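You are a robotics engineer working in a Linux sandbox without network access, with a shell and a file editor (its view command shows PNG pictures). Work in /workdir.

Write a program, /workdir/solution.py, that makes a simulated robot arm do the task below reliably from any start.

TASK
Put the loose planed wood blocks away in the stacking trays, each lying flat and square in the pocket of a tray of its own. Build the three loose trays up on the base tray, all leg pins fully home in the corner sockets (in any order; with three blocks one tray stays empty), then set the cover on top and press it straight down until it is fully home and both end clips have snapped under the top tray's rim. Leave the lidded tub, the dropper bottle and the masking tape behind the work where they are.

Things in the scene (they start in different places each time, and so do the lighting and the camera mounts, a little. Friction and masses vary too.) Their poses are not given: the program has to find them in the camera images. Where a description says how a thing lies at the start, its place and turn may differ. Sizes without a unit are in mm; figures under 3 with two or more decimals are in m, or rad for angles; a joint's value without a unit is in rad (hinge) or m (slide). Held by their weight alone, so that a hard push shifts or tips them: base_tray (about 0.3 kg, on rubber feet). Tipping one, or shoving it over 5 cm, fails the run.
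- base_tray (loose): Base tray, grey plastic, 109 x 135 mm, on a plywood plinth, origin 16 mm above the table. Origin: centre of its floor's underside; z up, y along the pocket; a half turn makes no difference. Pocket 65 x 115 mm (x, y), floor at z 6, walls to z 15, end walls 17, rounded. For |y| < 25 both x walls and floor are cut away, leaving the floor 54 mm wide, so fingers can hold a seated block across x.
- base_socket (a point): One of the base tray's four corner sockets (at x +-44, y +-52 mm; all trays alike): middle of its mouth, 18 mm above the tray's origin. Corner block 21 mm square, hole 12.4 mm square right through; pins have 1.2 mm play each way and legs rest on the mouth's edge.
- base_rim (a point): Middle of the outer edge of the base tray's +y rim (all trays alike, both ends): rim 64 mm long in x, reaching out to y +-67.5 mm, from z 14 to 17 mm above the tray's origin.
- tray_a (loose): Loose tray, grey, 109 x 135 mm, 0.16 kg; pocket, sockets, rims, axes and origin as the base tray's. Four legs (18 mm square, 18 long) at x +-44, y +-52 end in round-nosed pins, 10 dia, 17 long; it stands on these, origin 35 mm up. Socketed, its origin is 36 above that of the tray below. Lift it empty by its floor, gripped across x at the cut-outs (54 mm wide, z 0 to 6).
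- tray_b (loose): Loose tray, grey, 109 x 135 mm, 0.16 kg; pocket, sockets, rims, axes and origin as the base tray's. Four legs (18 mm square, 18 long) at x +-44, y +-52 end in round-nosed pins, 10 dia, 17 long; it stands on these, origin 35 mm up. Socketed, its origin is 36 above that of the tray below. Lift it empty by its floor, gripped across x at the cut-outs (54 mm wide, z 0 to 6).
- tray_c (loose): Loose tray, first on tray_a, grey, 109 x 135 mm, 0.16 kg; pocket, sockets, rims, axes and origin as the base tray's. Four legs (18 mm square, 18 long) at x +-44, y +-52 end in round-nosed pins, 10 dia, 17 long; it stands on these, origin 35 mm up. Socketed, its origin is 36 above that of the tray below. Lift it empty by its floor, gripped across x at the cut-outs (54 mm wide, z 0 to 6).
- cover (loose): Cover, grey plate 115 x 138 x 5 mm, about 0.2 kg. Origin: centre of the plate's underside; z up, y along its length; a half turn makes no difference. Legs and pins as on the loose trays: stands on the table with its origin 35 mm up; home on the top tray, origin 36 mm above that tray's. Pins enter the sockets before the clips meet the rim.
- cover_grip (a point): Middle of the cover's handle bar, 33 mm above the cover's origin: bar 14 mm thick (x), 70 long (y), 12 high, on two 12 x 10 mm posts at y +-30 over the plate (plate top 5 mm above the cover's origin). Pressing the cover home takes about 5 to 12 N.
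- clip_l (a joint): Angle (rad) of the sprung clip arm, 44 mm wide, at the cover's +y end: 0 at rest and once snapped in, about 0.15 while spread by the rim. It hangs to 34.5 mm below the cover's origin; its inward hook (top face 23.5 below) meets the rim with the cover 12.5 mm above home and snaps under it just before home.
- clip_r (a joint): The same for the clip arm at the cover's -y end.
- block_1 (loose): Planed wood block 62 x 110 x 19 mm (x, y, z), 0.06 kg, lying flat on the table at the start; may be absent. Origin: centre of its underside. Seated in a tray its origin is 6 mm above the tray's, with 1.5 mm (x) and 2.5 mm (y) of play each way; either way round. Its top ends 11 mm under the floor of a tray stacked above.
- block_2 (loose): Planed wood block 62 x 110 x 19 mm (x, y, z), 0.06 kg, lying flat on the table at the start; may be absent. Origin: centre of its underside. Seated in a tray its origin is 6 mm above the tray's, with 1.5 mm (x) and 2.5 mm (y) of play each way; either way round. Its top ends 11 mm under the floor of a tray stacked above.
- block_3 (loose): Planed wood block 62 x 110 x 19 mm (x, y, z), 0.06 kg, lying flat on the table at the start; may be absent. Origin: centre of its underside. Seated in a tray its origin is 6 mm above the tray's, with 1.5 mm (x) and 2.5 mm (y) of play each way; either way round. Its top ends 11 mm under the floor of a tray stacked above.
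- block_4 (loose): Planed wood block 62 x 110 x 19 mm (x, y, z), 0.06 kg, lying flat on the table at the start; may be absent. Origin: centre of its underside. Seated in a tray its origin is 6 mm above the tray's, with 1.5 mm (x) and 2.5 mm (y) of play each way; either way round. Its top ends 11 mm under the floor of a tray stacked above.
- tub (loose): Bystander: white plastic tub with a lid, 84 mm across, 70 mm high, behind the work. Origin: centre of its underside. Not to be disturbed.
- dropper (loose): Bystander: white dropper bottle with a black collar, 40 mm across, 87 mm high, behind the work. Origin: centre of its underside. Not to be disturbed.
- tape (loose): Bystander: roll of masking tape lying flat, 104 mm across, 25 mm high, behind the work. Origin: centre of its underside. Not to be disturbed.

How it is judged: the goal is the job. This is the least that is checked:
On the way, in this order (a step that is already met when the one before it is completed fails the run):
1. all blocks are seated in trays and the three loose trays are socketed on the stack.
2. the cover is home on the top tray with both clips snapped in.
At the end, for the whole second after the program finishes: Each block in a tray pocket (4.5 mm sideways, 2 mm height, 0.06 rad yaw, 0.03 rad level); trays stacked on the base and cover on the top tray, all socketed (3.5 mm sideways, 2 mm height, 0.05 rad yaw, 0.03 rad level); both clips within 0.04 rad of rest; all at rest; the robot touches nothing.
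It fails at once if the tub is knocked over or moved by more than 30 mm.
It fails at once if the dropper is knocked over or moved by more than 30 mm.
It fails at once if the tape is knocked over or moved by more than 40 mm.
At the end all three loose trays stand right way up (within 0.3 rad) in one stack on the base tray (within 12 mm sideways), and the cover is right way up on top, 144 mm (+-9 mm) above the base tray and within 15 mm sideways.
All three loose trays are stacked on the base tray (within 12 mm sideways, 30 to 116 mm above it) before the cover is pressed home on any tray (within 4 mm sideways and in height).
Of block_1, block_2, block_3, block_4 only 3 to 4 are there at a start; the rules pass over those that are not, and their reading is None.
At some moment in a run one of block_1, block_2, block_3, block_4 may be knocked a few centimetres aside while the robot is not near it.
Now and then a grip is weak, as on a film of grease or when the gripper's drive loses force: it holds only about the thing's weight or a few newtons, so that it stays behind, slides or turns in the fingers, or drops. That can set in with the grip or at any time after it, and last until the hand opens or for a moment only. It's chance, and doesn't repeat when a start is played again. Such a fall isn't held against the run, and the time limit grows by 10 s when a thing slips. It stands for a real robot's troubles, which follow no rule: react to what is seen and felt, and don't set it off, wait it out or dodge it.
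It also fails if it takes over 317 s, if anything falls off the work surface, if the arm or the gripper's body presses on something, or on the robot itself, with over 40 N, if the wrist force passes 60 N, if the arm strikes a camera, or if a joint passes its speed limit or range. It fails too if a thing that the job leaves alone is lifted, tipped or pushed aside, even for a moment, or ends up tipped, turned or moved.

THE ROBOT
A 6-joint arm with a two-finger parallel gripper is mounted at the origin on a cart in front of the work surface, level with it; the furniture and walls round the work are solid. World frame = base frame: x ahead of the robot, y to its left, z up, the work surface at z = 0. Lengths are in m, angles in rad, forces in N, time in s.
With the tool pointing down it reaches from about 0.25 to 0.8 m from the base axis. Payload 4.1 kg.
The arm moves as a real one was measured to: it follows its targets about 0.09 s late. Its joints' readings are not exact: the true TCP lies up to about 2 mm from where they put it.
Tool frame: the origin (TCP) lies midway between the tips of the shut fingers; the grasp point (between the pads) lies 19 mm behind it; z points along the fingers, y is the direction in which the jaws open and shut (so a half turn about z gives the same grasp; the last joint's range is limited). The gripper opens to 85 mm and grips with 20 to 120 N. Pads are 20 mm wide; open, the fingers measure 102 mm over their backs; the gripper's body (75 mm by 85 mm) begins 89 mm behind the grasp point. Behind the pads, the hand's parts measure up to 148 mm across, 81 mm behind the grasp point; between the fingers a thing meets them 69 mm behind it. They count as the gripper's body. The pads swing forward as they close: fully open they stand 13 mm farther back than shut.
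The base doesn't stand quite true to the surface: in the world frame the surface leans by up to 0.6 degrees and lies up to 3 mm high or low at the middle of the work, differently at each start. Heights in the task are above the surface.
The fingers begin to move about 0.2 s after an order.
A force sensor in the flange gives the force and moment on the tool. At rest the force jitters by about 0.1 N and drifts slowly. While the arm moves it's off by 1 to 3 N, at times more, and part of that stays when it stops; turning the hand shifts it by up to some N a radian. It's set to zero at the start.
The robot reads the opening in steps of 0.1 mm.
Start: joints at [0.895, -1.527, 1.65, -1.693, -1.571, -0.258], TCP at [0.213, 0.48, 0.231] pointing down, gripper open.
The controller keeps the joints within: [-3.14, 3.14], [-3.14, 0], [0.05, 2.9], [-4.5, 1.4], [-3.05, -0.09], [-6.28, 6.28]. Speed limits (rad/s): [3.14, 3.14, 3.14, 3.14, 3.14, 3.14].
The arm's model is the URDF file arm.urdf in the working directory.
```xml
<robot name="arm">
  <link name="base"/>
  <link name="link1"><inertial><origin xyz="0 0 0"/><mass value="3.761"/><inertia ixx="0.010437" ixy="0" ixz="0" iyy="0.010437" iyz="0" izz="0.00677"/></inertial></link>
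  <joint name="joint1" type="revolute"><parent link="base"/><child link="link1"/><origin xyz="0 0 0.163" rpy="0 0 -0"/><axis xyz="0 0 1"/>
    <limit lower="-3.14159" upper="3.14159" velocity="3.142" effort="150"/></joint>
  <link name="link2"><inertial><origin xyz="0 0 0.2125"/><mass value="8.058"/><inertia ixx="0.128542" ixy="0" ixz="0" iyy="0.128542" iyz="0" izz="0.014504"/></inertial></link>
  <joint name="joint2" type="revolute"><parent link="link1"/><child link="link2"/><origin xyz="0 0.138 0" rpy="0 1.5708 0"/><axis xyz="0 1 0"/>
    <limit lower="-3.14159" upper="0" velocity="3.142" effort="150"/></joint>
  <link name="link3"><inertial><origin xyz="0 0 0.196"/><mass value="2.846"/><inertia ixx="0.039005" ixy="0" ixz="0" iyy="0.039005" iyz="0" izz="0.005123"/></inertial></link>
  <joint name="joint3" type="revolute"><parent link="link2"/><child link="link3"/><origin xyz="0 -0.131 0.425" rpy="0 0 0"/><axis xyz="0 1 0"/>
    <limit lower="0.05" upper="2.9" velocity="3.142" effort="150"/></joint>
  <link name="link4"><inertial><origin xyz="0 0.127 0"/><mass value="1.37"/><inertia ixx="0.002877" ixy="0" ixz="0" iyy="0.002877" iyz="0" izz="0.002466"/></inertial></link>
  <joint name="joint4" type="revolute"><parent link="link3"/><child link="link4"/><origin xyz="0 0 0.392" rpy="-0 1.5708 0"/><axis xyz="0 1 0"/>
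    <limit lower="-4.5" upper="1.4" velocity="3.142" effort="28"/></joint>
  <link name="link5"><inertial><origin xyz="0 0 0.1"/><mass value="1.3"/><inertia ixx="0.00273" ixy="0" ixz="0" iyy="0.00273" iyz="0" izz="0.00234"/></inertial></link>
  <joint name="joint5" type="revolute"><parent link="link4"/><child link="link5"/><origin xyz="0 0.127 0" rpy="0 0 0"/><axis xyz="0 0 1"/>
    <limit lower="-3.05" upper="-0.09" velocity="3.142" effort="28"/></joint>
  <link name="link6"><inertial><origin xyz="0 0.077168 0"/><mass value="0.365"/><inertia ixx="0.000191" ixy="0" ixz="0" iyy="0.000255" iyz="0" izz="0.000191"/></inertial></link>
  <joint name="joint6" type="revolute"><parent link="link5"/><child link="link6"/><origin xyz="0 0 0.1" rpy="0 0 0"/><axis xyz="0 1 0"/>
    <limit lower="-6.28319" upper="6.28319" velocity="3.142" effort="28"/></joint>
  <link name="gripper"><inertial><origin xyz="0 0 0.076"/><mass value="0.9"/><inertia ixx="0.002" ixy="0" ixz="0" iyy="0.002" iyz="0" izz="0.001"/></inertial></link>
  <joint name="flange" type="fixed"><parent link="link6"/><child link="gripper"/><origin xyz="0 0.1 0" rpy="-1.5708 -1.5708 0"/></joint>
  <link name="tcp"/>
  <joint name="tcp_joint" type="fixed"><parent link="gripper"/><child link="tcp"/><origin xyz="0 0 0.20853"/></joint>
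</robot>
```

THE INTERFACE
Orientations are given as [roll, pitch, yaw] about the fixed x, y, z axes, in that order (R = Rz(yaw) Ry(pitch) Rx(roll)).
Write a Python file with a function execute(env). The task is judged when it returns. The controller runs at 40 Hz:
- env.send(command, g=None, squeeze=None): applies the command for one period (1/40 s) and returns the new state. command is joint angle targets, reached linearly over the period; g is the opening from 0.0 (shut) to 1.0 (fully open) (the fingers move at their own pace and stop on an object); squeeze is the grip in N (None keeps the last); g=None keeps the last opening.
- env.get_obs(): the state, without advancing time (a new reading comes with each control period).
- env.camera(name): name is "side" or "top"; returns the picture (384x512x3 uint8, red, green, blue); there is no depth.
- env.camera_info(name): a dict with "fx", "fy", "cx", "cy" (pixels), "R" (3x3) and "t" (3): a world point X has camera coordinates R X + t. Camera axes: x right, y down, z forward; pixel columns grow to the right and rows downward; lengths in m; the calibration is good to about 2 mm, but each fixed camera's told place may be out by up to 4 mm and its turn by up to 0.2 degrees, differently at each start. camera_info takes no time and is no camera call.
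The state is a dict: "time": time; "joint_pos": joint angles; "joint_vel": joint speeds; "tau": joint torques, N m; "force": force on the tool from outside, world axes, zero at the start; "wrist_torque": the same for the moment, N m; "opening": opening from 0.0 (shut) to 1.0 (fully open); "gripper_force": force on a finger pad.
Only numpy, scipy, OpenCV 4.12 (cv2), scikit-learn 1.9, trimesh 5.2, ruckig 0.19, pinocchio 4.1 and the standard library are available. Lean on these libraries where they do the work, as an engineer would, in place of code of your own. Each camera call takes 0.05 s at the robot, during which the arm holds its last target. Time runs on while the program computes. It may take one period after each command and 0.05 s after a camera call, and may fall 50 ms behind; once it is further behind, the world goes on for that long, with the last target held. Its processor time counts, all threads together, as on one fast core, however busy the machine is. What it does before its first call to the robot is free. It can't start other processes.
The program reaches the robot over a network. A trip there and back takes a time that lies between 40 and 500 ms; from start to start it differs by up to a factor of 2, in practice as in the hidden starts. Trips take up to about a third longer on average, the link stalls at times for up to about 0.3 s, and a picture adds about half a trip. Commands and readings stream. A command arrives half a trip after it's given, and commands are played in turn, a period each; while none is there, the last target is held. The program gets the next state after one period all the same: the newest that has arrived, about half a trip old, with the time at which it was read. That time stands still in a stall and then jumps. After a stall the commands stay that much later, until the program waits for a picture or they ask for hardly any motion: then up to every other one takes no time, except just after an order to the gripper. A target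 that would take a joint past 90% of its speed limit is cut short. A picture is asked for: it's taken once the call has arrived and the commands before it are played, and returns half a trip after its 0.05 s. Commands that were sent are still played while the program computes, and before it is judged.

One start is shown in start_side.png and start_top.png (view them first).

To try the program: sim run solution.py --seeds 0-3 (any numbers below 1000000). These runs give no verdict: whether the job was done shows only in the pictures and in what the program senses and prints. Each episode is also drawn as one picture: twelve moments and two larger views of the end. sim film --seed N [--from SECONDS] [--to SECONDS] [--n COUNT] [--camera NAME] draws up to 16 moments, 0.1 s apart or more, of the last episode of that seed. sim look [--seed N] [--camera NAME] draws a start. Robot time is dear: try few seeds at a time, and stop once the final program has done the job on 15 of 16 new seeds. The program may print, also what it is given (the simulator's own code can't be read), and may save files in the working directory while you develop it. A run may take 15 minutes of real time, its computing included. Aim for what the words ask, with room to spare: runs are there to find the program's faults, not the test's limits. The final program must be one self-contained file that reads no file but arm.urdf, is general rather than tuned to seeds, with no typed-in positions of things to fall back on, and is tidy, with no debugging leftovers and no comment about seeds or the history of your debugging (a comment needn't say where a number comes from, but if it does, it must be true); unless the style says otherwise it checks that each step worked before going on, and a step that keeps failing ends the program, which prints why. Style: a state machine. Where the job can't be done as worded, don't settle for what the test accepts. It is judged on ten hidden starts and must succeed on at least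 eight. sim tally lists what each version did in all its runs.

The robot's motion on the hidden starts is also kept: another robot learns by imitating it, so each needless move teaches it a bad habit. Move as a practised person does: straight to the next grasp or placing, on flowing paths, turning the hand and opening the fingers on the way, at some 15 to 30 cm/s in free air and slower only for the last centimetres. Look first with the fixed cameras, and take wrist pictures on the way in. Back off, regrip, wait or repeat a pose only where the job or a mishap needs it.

View /workdir/start_side.png

View /workdir/start_top.png

```bash
cd /workdir; ls -la; sim --help; sim run --help; sim look --help; sim film --help; nproc; python --version
```

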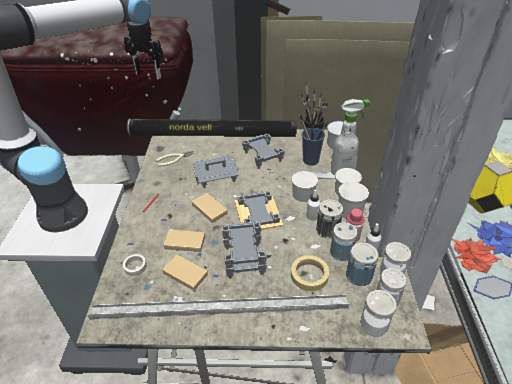

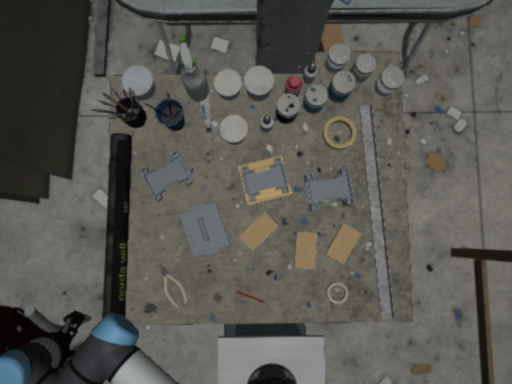

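```text
total 568
drwxr-xr-x  3 agent agent   4096 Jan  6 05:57 .
drwxr-xr-x 23 root  root    4096 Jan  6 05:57 ..
-rw-r--r--  1 agent agent   2854 Jan  1  1970 arm.urdf
drwxr-xr-x  2 agent agent   4096 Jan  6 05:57 pics
-rw-r--r--  1 agent agent 296007 Jan  1  1970 start_side.png
-rw-r--r--  1 agent agent 265679 Jan  1  1970 start_top.png
usage: sim [-h] {run,look,film,tally} ...

positional arguments:
  {run,look,film,tally}

options:
  -h, --help            show this help message and exit
usage: sim run [-h] [--seeds SEEDS] [--film] program

positional arguments:
  program

options:
  -h, --help     show this help message and exit
  --seeds SEEDS
  --film
usage: sim look [-h] [--seed SEED] [--camera CAMERA]

options:
  -h, --help       show this help message and exit
  --seed SEED
  --camera CAMERA
usage: sim film [-h] [--seed SEED] [--from START] [--to STOP] [--n N]
                [--camera CAMERA]

options:
  -h, --help       show this help message and exit
  --seed SEED
  --from START
  --to STOP
  --n N
  --camera CAMERA
4
Python 3.13.15
```

```bash
cd /workdir; ls pics; python -c "
import cv2
a=cv2.imread('start_top.png');b=cv2.imread('start_side.png');print(a.shape)
cv2.imwrite('/tmp/a.png',cv2.resize(a[130:290,130:380],None,fx=6,fy=6,interpolation=cv2.INTER_CUBIC))
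cv2.imwrite('/tmp/b.png',cv2.resize(b[120:300,140:340],None,fx=7,fy=7,interpolation=cv2.INTER_CUBIC))
"; sim look --seed 1; sim look --seed 2 --camera top; ls -la pics; sim tally; which gcc g++ cc; pip list 2>/dev/null
```

View /tmp/a.png

View /tmp/b.png

```text
(384, 512, 3)
picture: /workdir/pics/look_1.png
picture: /workdir/pics/look_2.png
total 564
drwxr-xr-x 2 agent agent   4096 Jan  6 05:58 .
drwxr-xr-x 3 agent agent   4096 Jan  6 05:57 ..
-rw-r--r-- 1 agent agent 300136 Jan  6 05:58 look_1.png
-rw-r--r-- 1 agent agent 264746 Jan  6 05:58 look_2.png
no runs yet
which: no gcc in (/usr/local/sbin:/usr/local/bin:/usr/sbin:/usr/bin:/sbin:/bin)
which: no g++ in (/usr/local/sbin:/usr/local/bin:/usr/sbin:/usr/bin:/sbin:/bin)
which: no cc in (/usr/local/sbin:/usr/local/bin:/usr/sbin:/usr/bin:/sbin:/bin)
```

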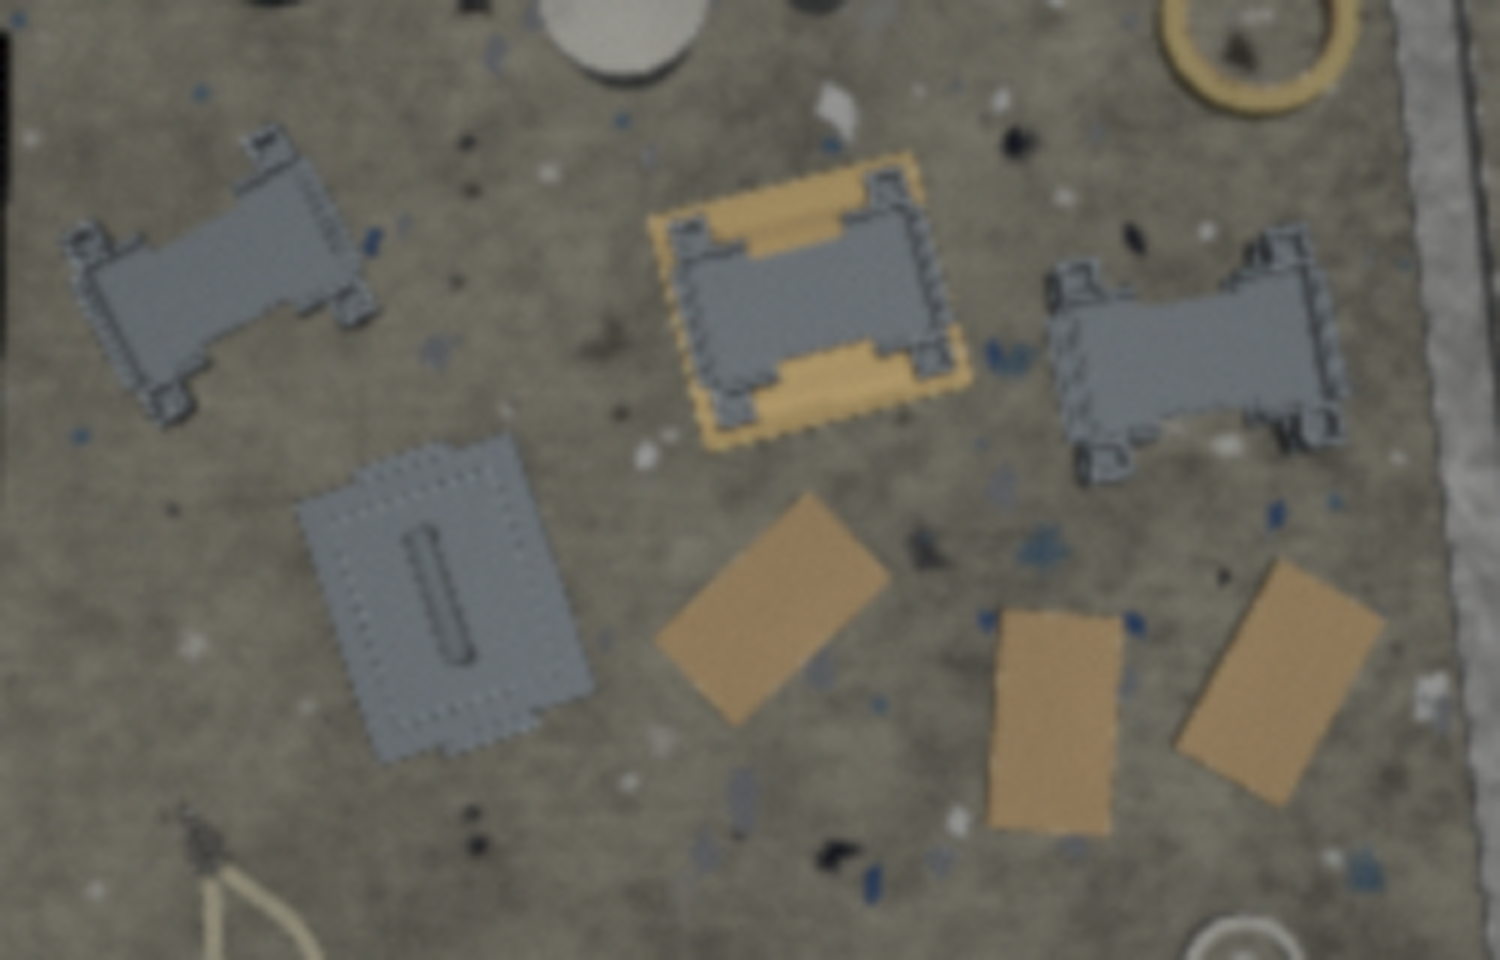

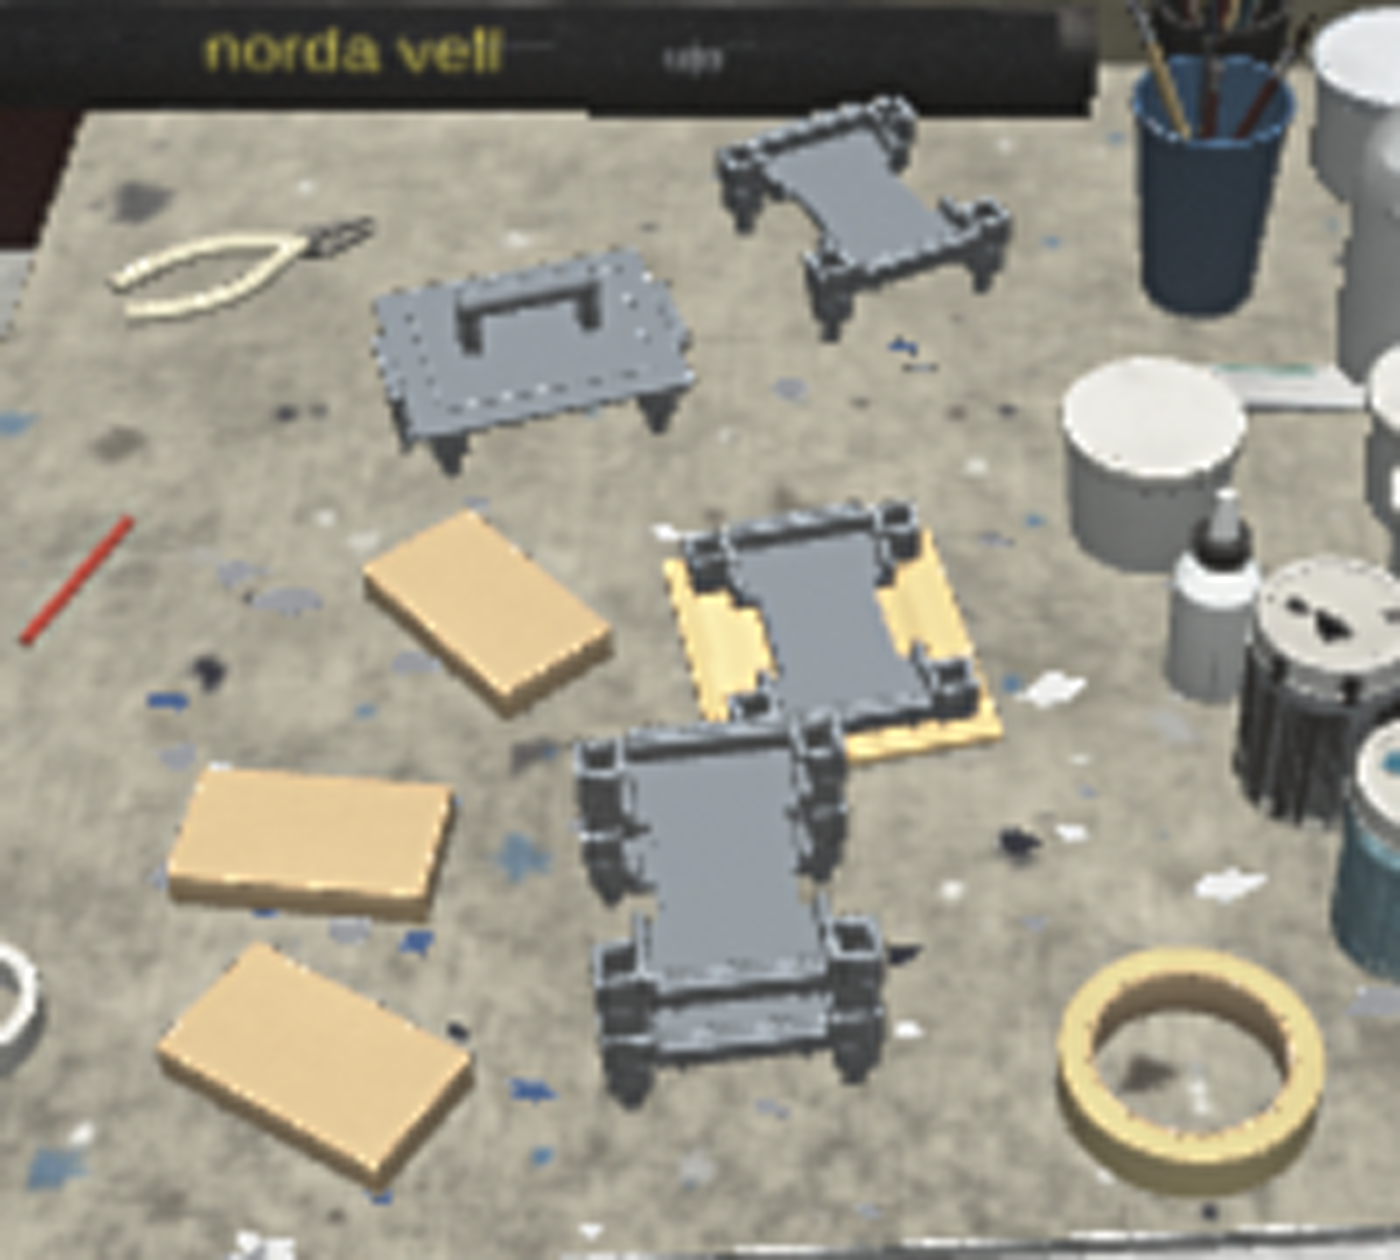

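```bash
cd /workdir; mkdir -p dev data; cat > dev/cap.py <<'E'
import numpy as np, pickle, time, os
def execute(env):
    o=env.get_obs(); print(o)
    d={}
    for n in ('top','side'):
        d[n+'_info']=env.camera_info(n)
        d[n]=[]
        for k in range(2):
            d[n].append(env.camera(n)); print(env.get_obs()['time'])
    print(d['top_info'],d['side_info'])
    k=len([f for f in os.listdir('/workdir/data') if f.startswith('cap')])
    pickle.dump(d,open('/workdir/data/cap_%d.pkl'%time.time_ns(),'wb'))
E
time sim run dev/cap.py --seeds 0-1; ls data pics
```

```text
seed 0: ran (2.88 s)
  peaks (forces smoothed over 0.04 s; joint_speed as a share of its limit): {'wrist_N': 0.02, 'joint_speed': 0.0}
  printed:
    {'time': 0.0, 'joint_pos': array([ 0.8949  , -1.527096,  1.649604, -1.6932  , -1.5708  , -0.258108]), 'joint_vel': array([ 1.03058408e-03, -3.93065215e-04, -1.34521360e-03, -1.24733591e-03,
           -1.14675567e-03, -2.79674820e-05]), 'tau': array([ 1.37022857e-02, -2.49744559e+01, -2.29420630e+01, -2.56867893e+00,
           -2.59120068e-02,  2.00761193e-02]), 'force': array([0., 0., 0.]), 'wrist_torque': array([-5.20219994e-05, -7.31966152e-04,  4.42773938e-04]), 'gripper_force': 0.0, 'opening': 0.9995550351288056}
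    0.2667
    0.7
    1.05
    1.475
    {'fx': 454.79285084641873, 'fy': 454.79285084641873, 'cx': 252.58114649526706, 'cy': 186.49424347041372, 'R': array([[ 0.00408822, -0.99998514, -0.00360707],
           [-0.99503082, -0.00370906, -0.09949828],
           [ 0.09948343,  0.00399592, -0.9950312 ]]), 't': array([0.07983506, 0.60923218, 1.3286016 ])} {'fx': 417.7732020412732, 'fy': 417.7732020412732, 'cx': 252.4324425303963, 'cy': 182.57793203622936, 'R': array([[ 0.99897876,  0.04210135, -0.01639845],
           [ 0.01595078, -0.66819491, -0.74381526],
           [-0.04227299,  0.74279408, -0.66818407]]), 't': array([-0.58647416,  0.08481479,  1.34014211])}
seed 1: ran (2.78 s)
  peaks (forces smoothed over 0.04 s; joint_speed as a share of its limit): {'wrist_N': 0.04, 'joint_speed': 0.0}
  printed:
    {'time': 0.0, 'joint_pos': array([ 0.8949  , -1.527096,  1.649604, -1.6932  , -1.5708  , -0.258096]), 'joint_vel': array([-0.00022811,  0.00032751, -0.00131237, -0.00027714,  0.00280212,
            0.00125846]), 'tau': array([ -0.19803441, -24.63737647, -22.95842438,  -2.57740107,
             0.02517138,   0.04673207]), 'force': array([0., 0., 0.]), 'wrist_torque': array([0.0084839 , 0.00565561, 0.00319683]), 'gripper_force': 0.0, 'opening': 0.9995550351288056}
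    0.2583
    0.6167
    0.975
    1.3333
    {'fx': 454.79285084641873, 'fy': 454.79285084641873, 'cx': 252.58114649526706, 'cy': 186.49424347041372, 'R': array([[-0.01928415, -0.99978829,  0.00717604],
           [-0.99758685,  0.01876189, -0.0668466 ],
           [ 0.06669781, -0.0084478 , -0.99773746]]), 't': array([0.07327972, 0.5766796 , 1.34305665])} {'fx': 417.7732020412732, 'fy': 417.7732020412732, 'cx': 252.4324425303963, 'cy': 182.57793203622936, 'R': array([[ 0.99759114,  0.06740509, -0.01638521],
           [ 0.03493924, -0.69230469, -0.72075895],
           [-0.05992638,  0.71845025, -0.69299211]]), 't': array([-0.58816739,  0.05390454,  1.36407262])}
2 run
data:
cap_1799215130489276879.pkl
cap_1799215132472873152.pkl

pics:
look_1.png
look_2.png

real	0m13.570s
user	0m0.042s
sys	0m0.014s
```

```bash
cd /workdir; sed -i '/print(o)/s/; print(o)//; /print(d\[/d; s/; print(env.get_obs.*//' dev/cap.py; sim run dev/cap.py --seeds 2-19 | grep seed; cd data; i=0; for f in $(ls cap_1*.pkl); do mv $f c$i.pkl; i=$((i+1)); done; cd ..; python -c "
import pickle,cv2,numpy as np
T=[];S=[]
for i in range(20):
    d=pickle.load(open(f'data/c{i}.pkl','rb'))
    T.append(cv2.resize(d['top'][0][100:320,110:400,::-1],None,fx=1.4,fy=1.4));S.append(cv2.resize(d['side'][0][100:320,100:390,::-1],None,fx=1.4,fy=1.4))
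    print(i,np.std(d['top'][0].astype(float)-d['top'][1]),np.std(d['side'][0].astype(float)-d['side'][1]), -d['top_info']['R'].T@d['top_info']['t'], -d['side_info']['R'].T@d['side_info']['t'])
cv2.imwrite('/tmp/a.png',np.vstack([np.hstack(T[i:i+5]) for i in range(0,20,5)]))
cv2.imwrite('/tmp/b.png',np.vstack([np.hstack(S[i:i+5]) for i in range(0,20,5)]))
"
```

View /tmp/a.png

View /tmp/b.png

```text
seed 2: ran (2.76 s)
seed 3: ran (2.73 s)
seed 4: ran (2.65 s)
seed 5: ran (3.27 s)
seed 6: ran (2.36 s)
seed 7: ran (2.35 s)
seed 8: ran (2.93 s)
seed 9: ran (3.14 s)
seed 10: ran (2.52 s)
seed 11: ran (2.53 s)
seed 12: ran (2.7 s)
seed 13: ran (2.5 s)
seed 14: ran (3.03 s)
seed 15: ran (2.97 s)
seed 16: ran (2.81 s)
seed 17: ran (2.59 s)
seed 18: ran (2.76 s)
seed 19: ran (2.46 s)
0 1.5391583047068607 0.8611236559214615 [0.48712218 0.07379048 1.37804114] [ 0.66661112 -0.90305448  0.97450649]
1 1.5121286967003038 0.8726483803408079 [0.47370457 0.07678457 1.38290557] [ 0.64117418 -0.91408545  0.94893088]
2 1.5920258684087425 0.8445128333535836 [0.45776406 0.05673047 1.40300083] [ 0.66136246 -0.91657384  0.96211882]
3 1.5535070942273812 0.9038436458140612 [0.46184438 0.06189408 1.39558751] [ 0.63110854 -0.91599602  0.96096985]
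4 1.5726415981868556 0.8041363412538054 [0.48527303 0.0749521  1.37827673] [ 0.65434589 -0.89989245  0.98009296]
5 1.569751229617373 0.8868429594792092 [0.45021187 0.06037912 1.40460735] [ 0.67177267 -0.92095407  0.94909022]
6 1.5253700404661472 0.9273960272805254 [0.46872294 0.05158476 1.40455482] [ 0.65142467 -0.91819086  0.97585079]
7 1.548475471724255 0.842124584568273 [0.47050734 0.073173   1.37324846] [ 0.63847503 -0.9368294   0.9375418 ]
8 1.5839139296363236 0.8215392464655203 [0.45509171 0.08129302 1.39484235] [ 0.67260433 -0.89784105  0.96677044]
9 1.5788214769622149 0.7832634453522647 [0.45494056 0.07142051 1.40262597] [ 0.66557582 -0.92527899  0.9625978 ]
10 1.425823999031084 0.797644811531733 [0.47332125 0.06420823 1.40958791] [ 0.66223101 -0.89385982  0.94768992]
11 1.5661546230747492 0.7861463353388751 [0.44795355 0.07514402 1.37107105] [ 0.64185237 -0.90815802  0.95526993]
12 1.5109273126449516 0.880363130956597 [0.48407823 0.05283041 1.38282608] [ 0.67416923 -0.93056509  0.95129189]
13 1.5535729766722692 0.9082921644564611 [0.44824175 0.07034735 1.40618036] [ 0.65836935 -0.91860722  0.97709219]
14 1.4912198361659186 0.9040001504266904 [0.44497994 0.07122067 1.3734568 ] [ 0.66970793 -0.89112508  0.95958647]
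15 1.478946891337244 0.8599853698907884 [0.45148837 0.04529655 1.37004694] [ 0.67392525 -0.93451691  0.9576841 ]
16 1.5270249840671475 0.8673831297659744 [0.45111389 0.07190596 1.40814245] [ 0.67689354 -0.9125235   0.97494704]
17 1.5154442304876008 0.8894371086785154 [0.47006097 0.06854312 1.37322047] [ 0.65019168 -0.93650652  0.9626073 ]
18 1.5813767657053384 0.8781467499845494 [0.43358459 0.05799488 1.40178735] [ 0.63851105 -0.91359317  0.98535997]
19 1.5070771370660523 0.915359299289858 [0.44735193 0.05465036 1.40259225] [ 0.64263965 -0.89984868  0.95004107]
```

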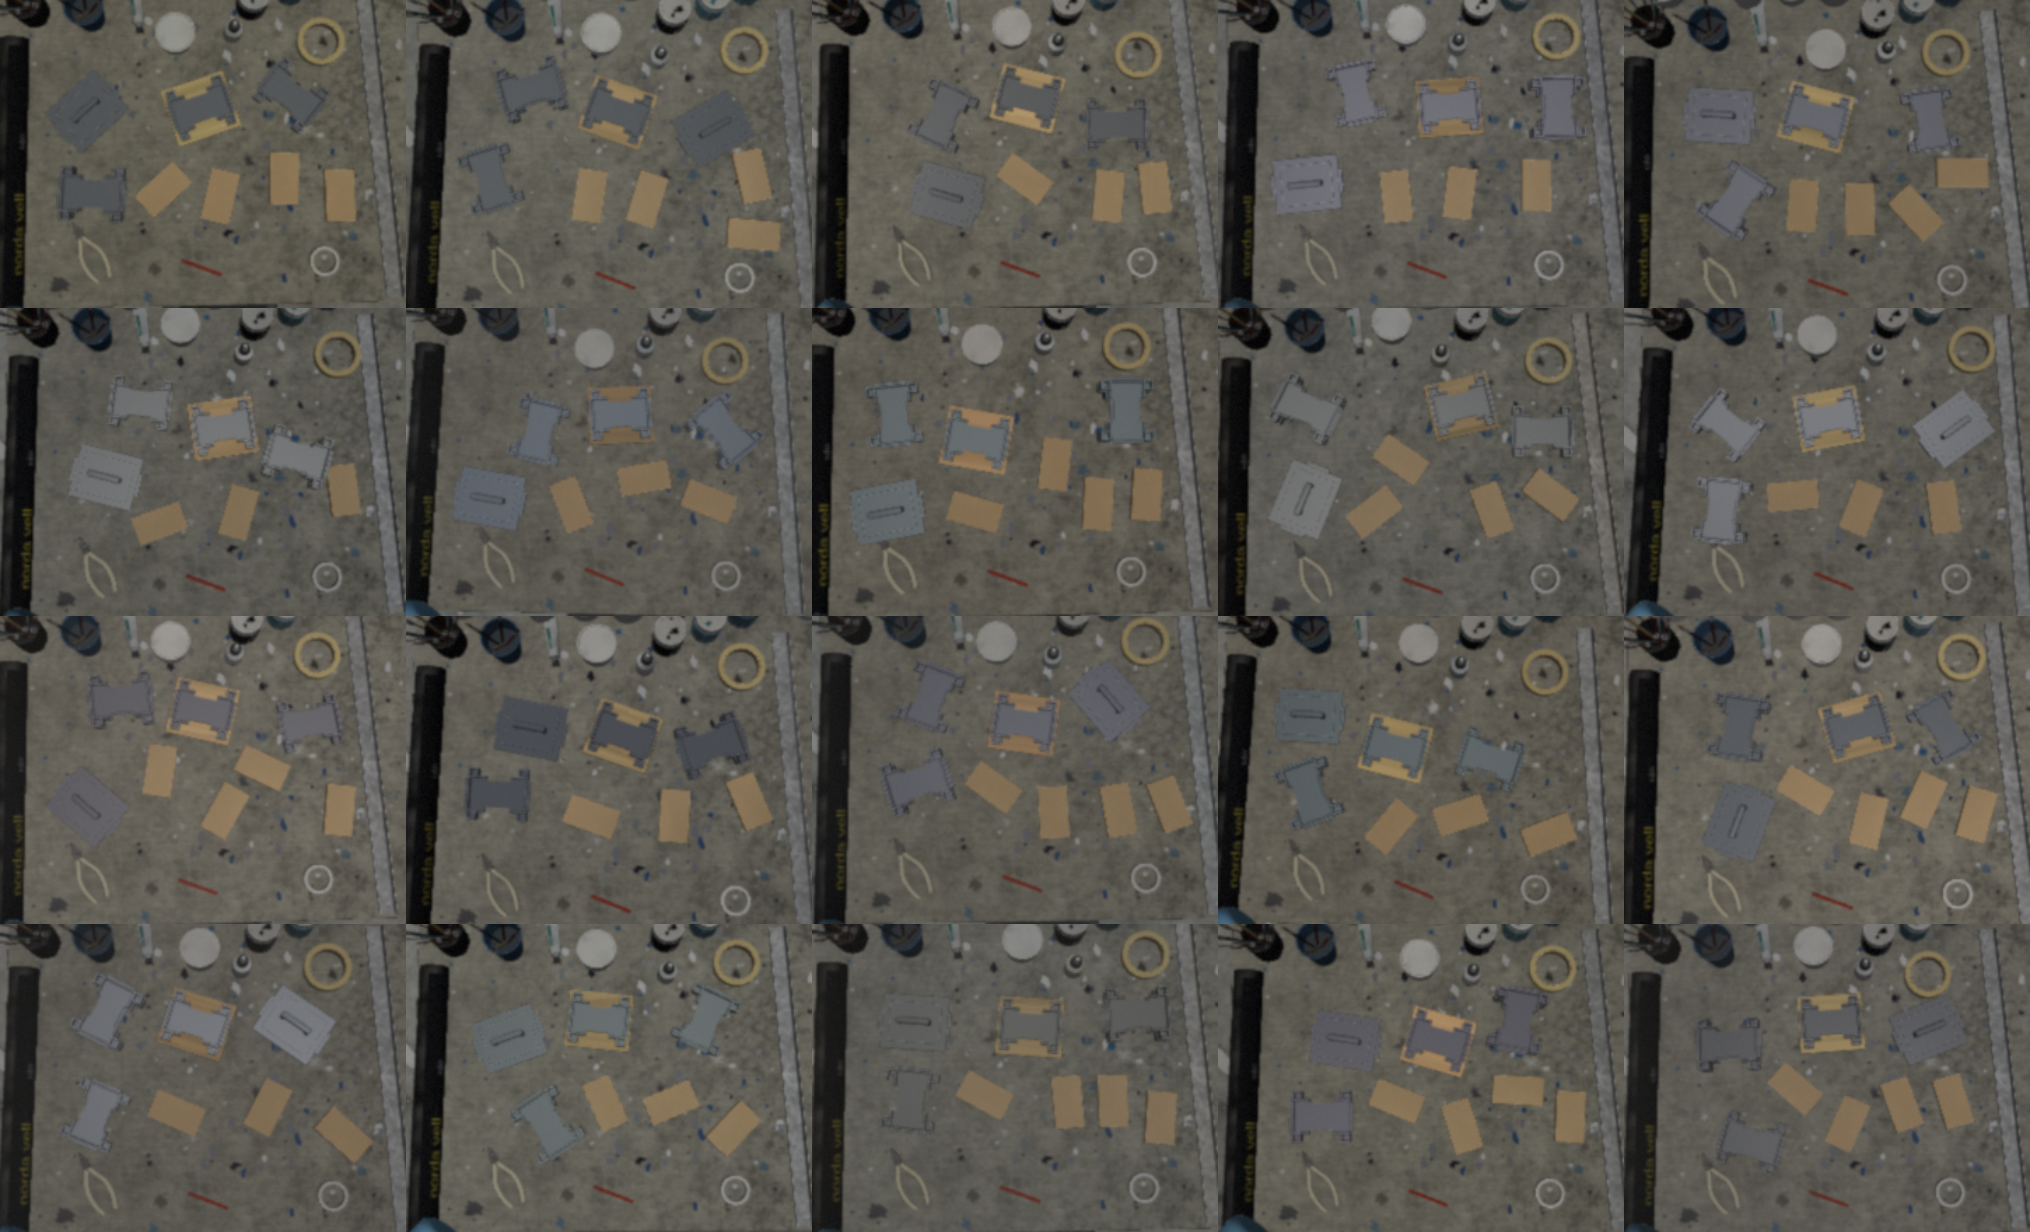

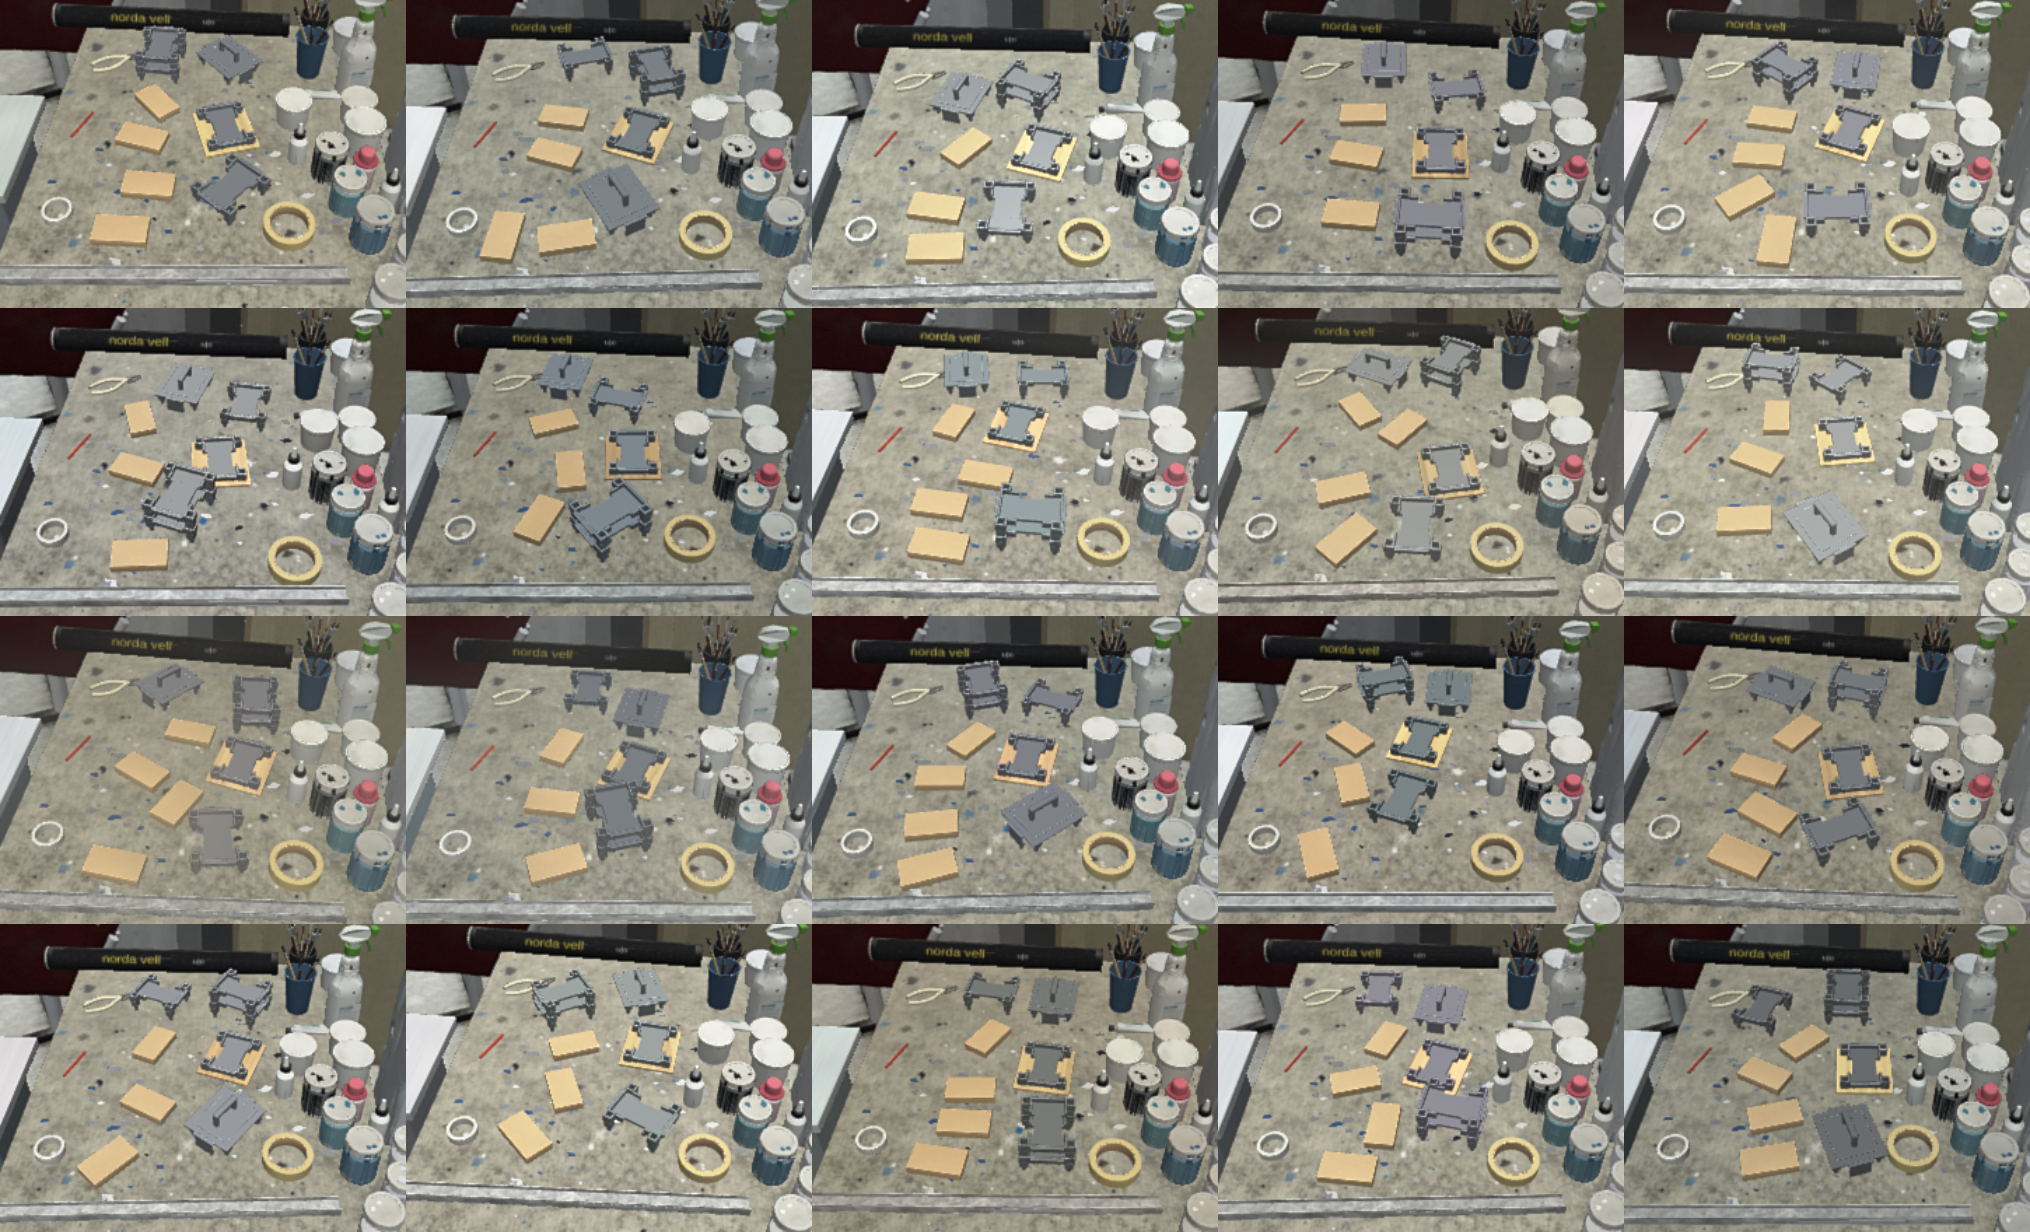

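```bash
cd /workdir; python -c "
import pickle,cv2,numpy as np
L=[]
for i,(a,b) in [(3,((135,245),(190,230))),(17,((130,235),(180,235)))]:
    d=pickle.load(open(f'data/c{i}.pkl','rb'))
    t=d['top'][0][a[0]:a[0]+100,a[1]:a[1]+140,::-1];s=d['side'][0][b[0]:b[0]+100,b[1]:b[1]+70,::-1]
    L.append(np.hstack([cv2.convertScaleAbs(t,alpha=1.6),s]))
cv2.imwrite('/tmp/a.png',cv2.resize(np.vstack(L),None,fx=8,fy=8,interpolation=cv2.INTER_NEAREST))
d=pickle.load(open(f'data/c3.pkl','rb'))
print(d['side'][0][240:272,190:200,0]);print(d['top'][0][220:232,222:256,0])
"; lscpu | grep -i 'model name'
```

View /tmp/a.png

```text
[[121 120 146 145 140 144 144 142 142 152]
 [149 150 152 153 153 154 152 147 144 149]
 [183 172 143 166 162 159 161 160 157 148]
 [218 217 213 217 218 218 219 228 222 195]
 [220 220 220 220 221 221 220 221 220 217]
 [219 218 217 218 219 219 218 216 218 218]
 [218 218 217 217 217 218 216 216 217 218]
 [219 219 218 217 218 217 217 217 217 219]
 [218 218 217 218 217 216 216 215 217 218]
 [216 217 217 217 215 215 214 215 216 216]
 [216 217 217 218 216 216 216 216 216 217]
 [214 215 216 216 215 215 215 216 215 216]
 [214 215 216 217 215 215 214 215 215 215]
 [215 217 218 217 216 217 217 216 217 218]
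 [216 218 218 219 219 218 218 217 217 216]
 [218 219 219 218 218 218 218 216 217 218]
 [218 218 218 218 218 217 217 216 218 218]
 [218 218 219 219 219 219 218 218 219 219]
 [223 224 223 223 223 222 222 221 221 220]
 [233 237 240 232 231 225 225 223 223 223]
 [131 122 127 126 128 134 148 160 179 194]
 [103 100 103 103 103 105 110 112 116 119]
 [100 101 100 101 102 102 103 102 103 103]
 [116 117 107 102 102 100 101 103 100 102]
 [172 178 171 162 150 137 143 150 131 130]
 [175 176 168 163 157 153 157 164 162 165]
 [169 170 167 167 160 156 154 155 159 167]
 [166 167 165 164 163 161 157 158 157 165]
 [168 171 172 170 168 164 156 158 161 161]
 [169 169 169 167 163 162 158 155 155 155]
 [166 163 164 165 158 155 149 147 154 159]
 [162 152 149 151 150 147 141 139 147 156]]
[[ 96  98  97  97  98  98  98 100  98 101 100  97  94  96  96  94  93  93
   99 107 111 111 112 106 102 100 102 104 110 110 106 105 104 105]
 [ 96  95  96  99  99  98  96  97  96 100  98 101 105 110 112 107 102 100
  107 119 128 130 131 121 106 103 103 103 107 107 105 105 103 103]
 [ 92  93  96 102 107 108 110 104 103 106 108 115 125 136 138 133 130 130
  130 134 137 138 137 125 108  99 100 101 104 102 101 102 102 100]
 [ 90  90  99 113 126 135 138 134 130 129 130 133 137 138 138 139 138 138
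  138 138 139 140 138 129 109  98  97  96  98  98  97  97  98  98]
 [ 91  94 102 121 134 140 140 140 138 137 137 138 139 139 137 137 139 139
  139 139 139 139 142 137 112  99  96  99  96  96  94  95  93  96]
 [ 89  92 100 114 131 137 137 138 137 137 136 137 139 140 139 138 139 140
  138 138 138 139 141 138 110  99 100 100  99  99  96  96  95  97]
 [ 91  93  95 105 127 137 138 136 139 136 137 138 137 138 139 138 138 138
  138 138 137 139 138 133 103  96 100 100 100  98  97  96  99  98]
 [ 89  91  89  94 124 137 139 137 138 137 137 137 138 138 138 138 138 138
  138 137 138 137 138 129 100  93  98  97  99  95  96  97 100  99]
 [ 87  88  85  95 126 136 138 138 139 138 137 138 137 138 138 138 138 138
  138 138 137 138 138 130 105  99 100  99  99  98  98 102 101 100]
 [ 86  86  85 100 131 137 139 138 137 137 137 138 136 137 138 139 138 138
  139 137 138 139 137 131 110 102 102 100  99 101 102 103 101 100]
 [ 89  86  84 104 135 142 138 138 139 137 137 138 137 138 138 137 139 137
  140 138 137 138 137 134 117 104 102 101 101 101 102 101 103 100]
 [ 89  87  88 104 133 141 138 137 139 136 137 137 138 138 138 138 137 139
  138 138 139 139 137 135 126 109 102 102 100 102 103 103 101 102]]
bash: lscpu: command not found
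```

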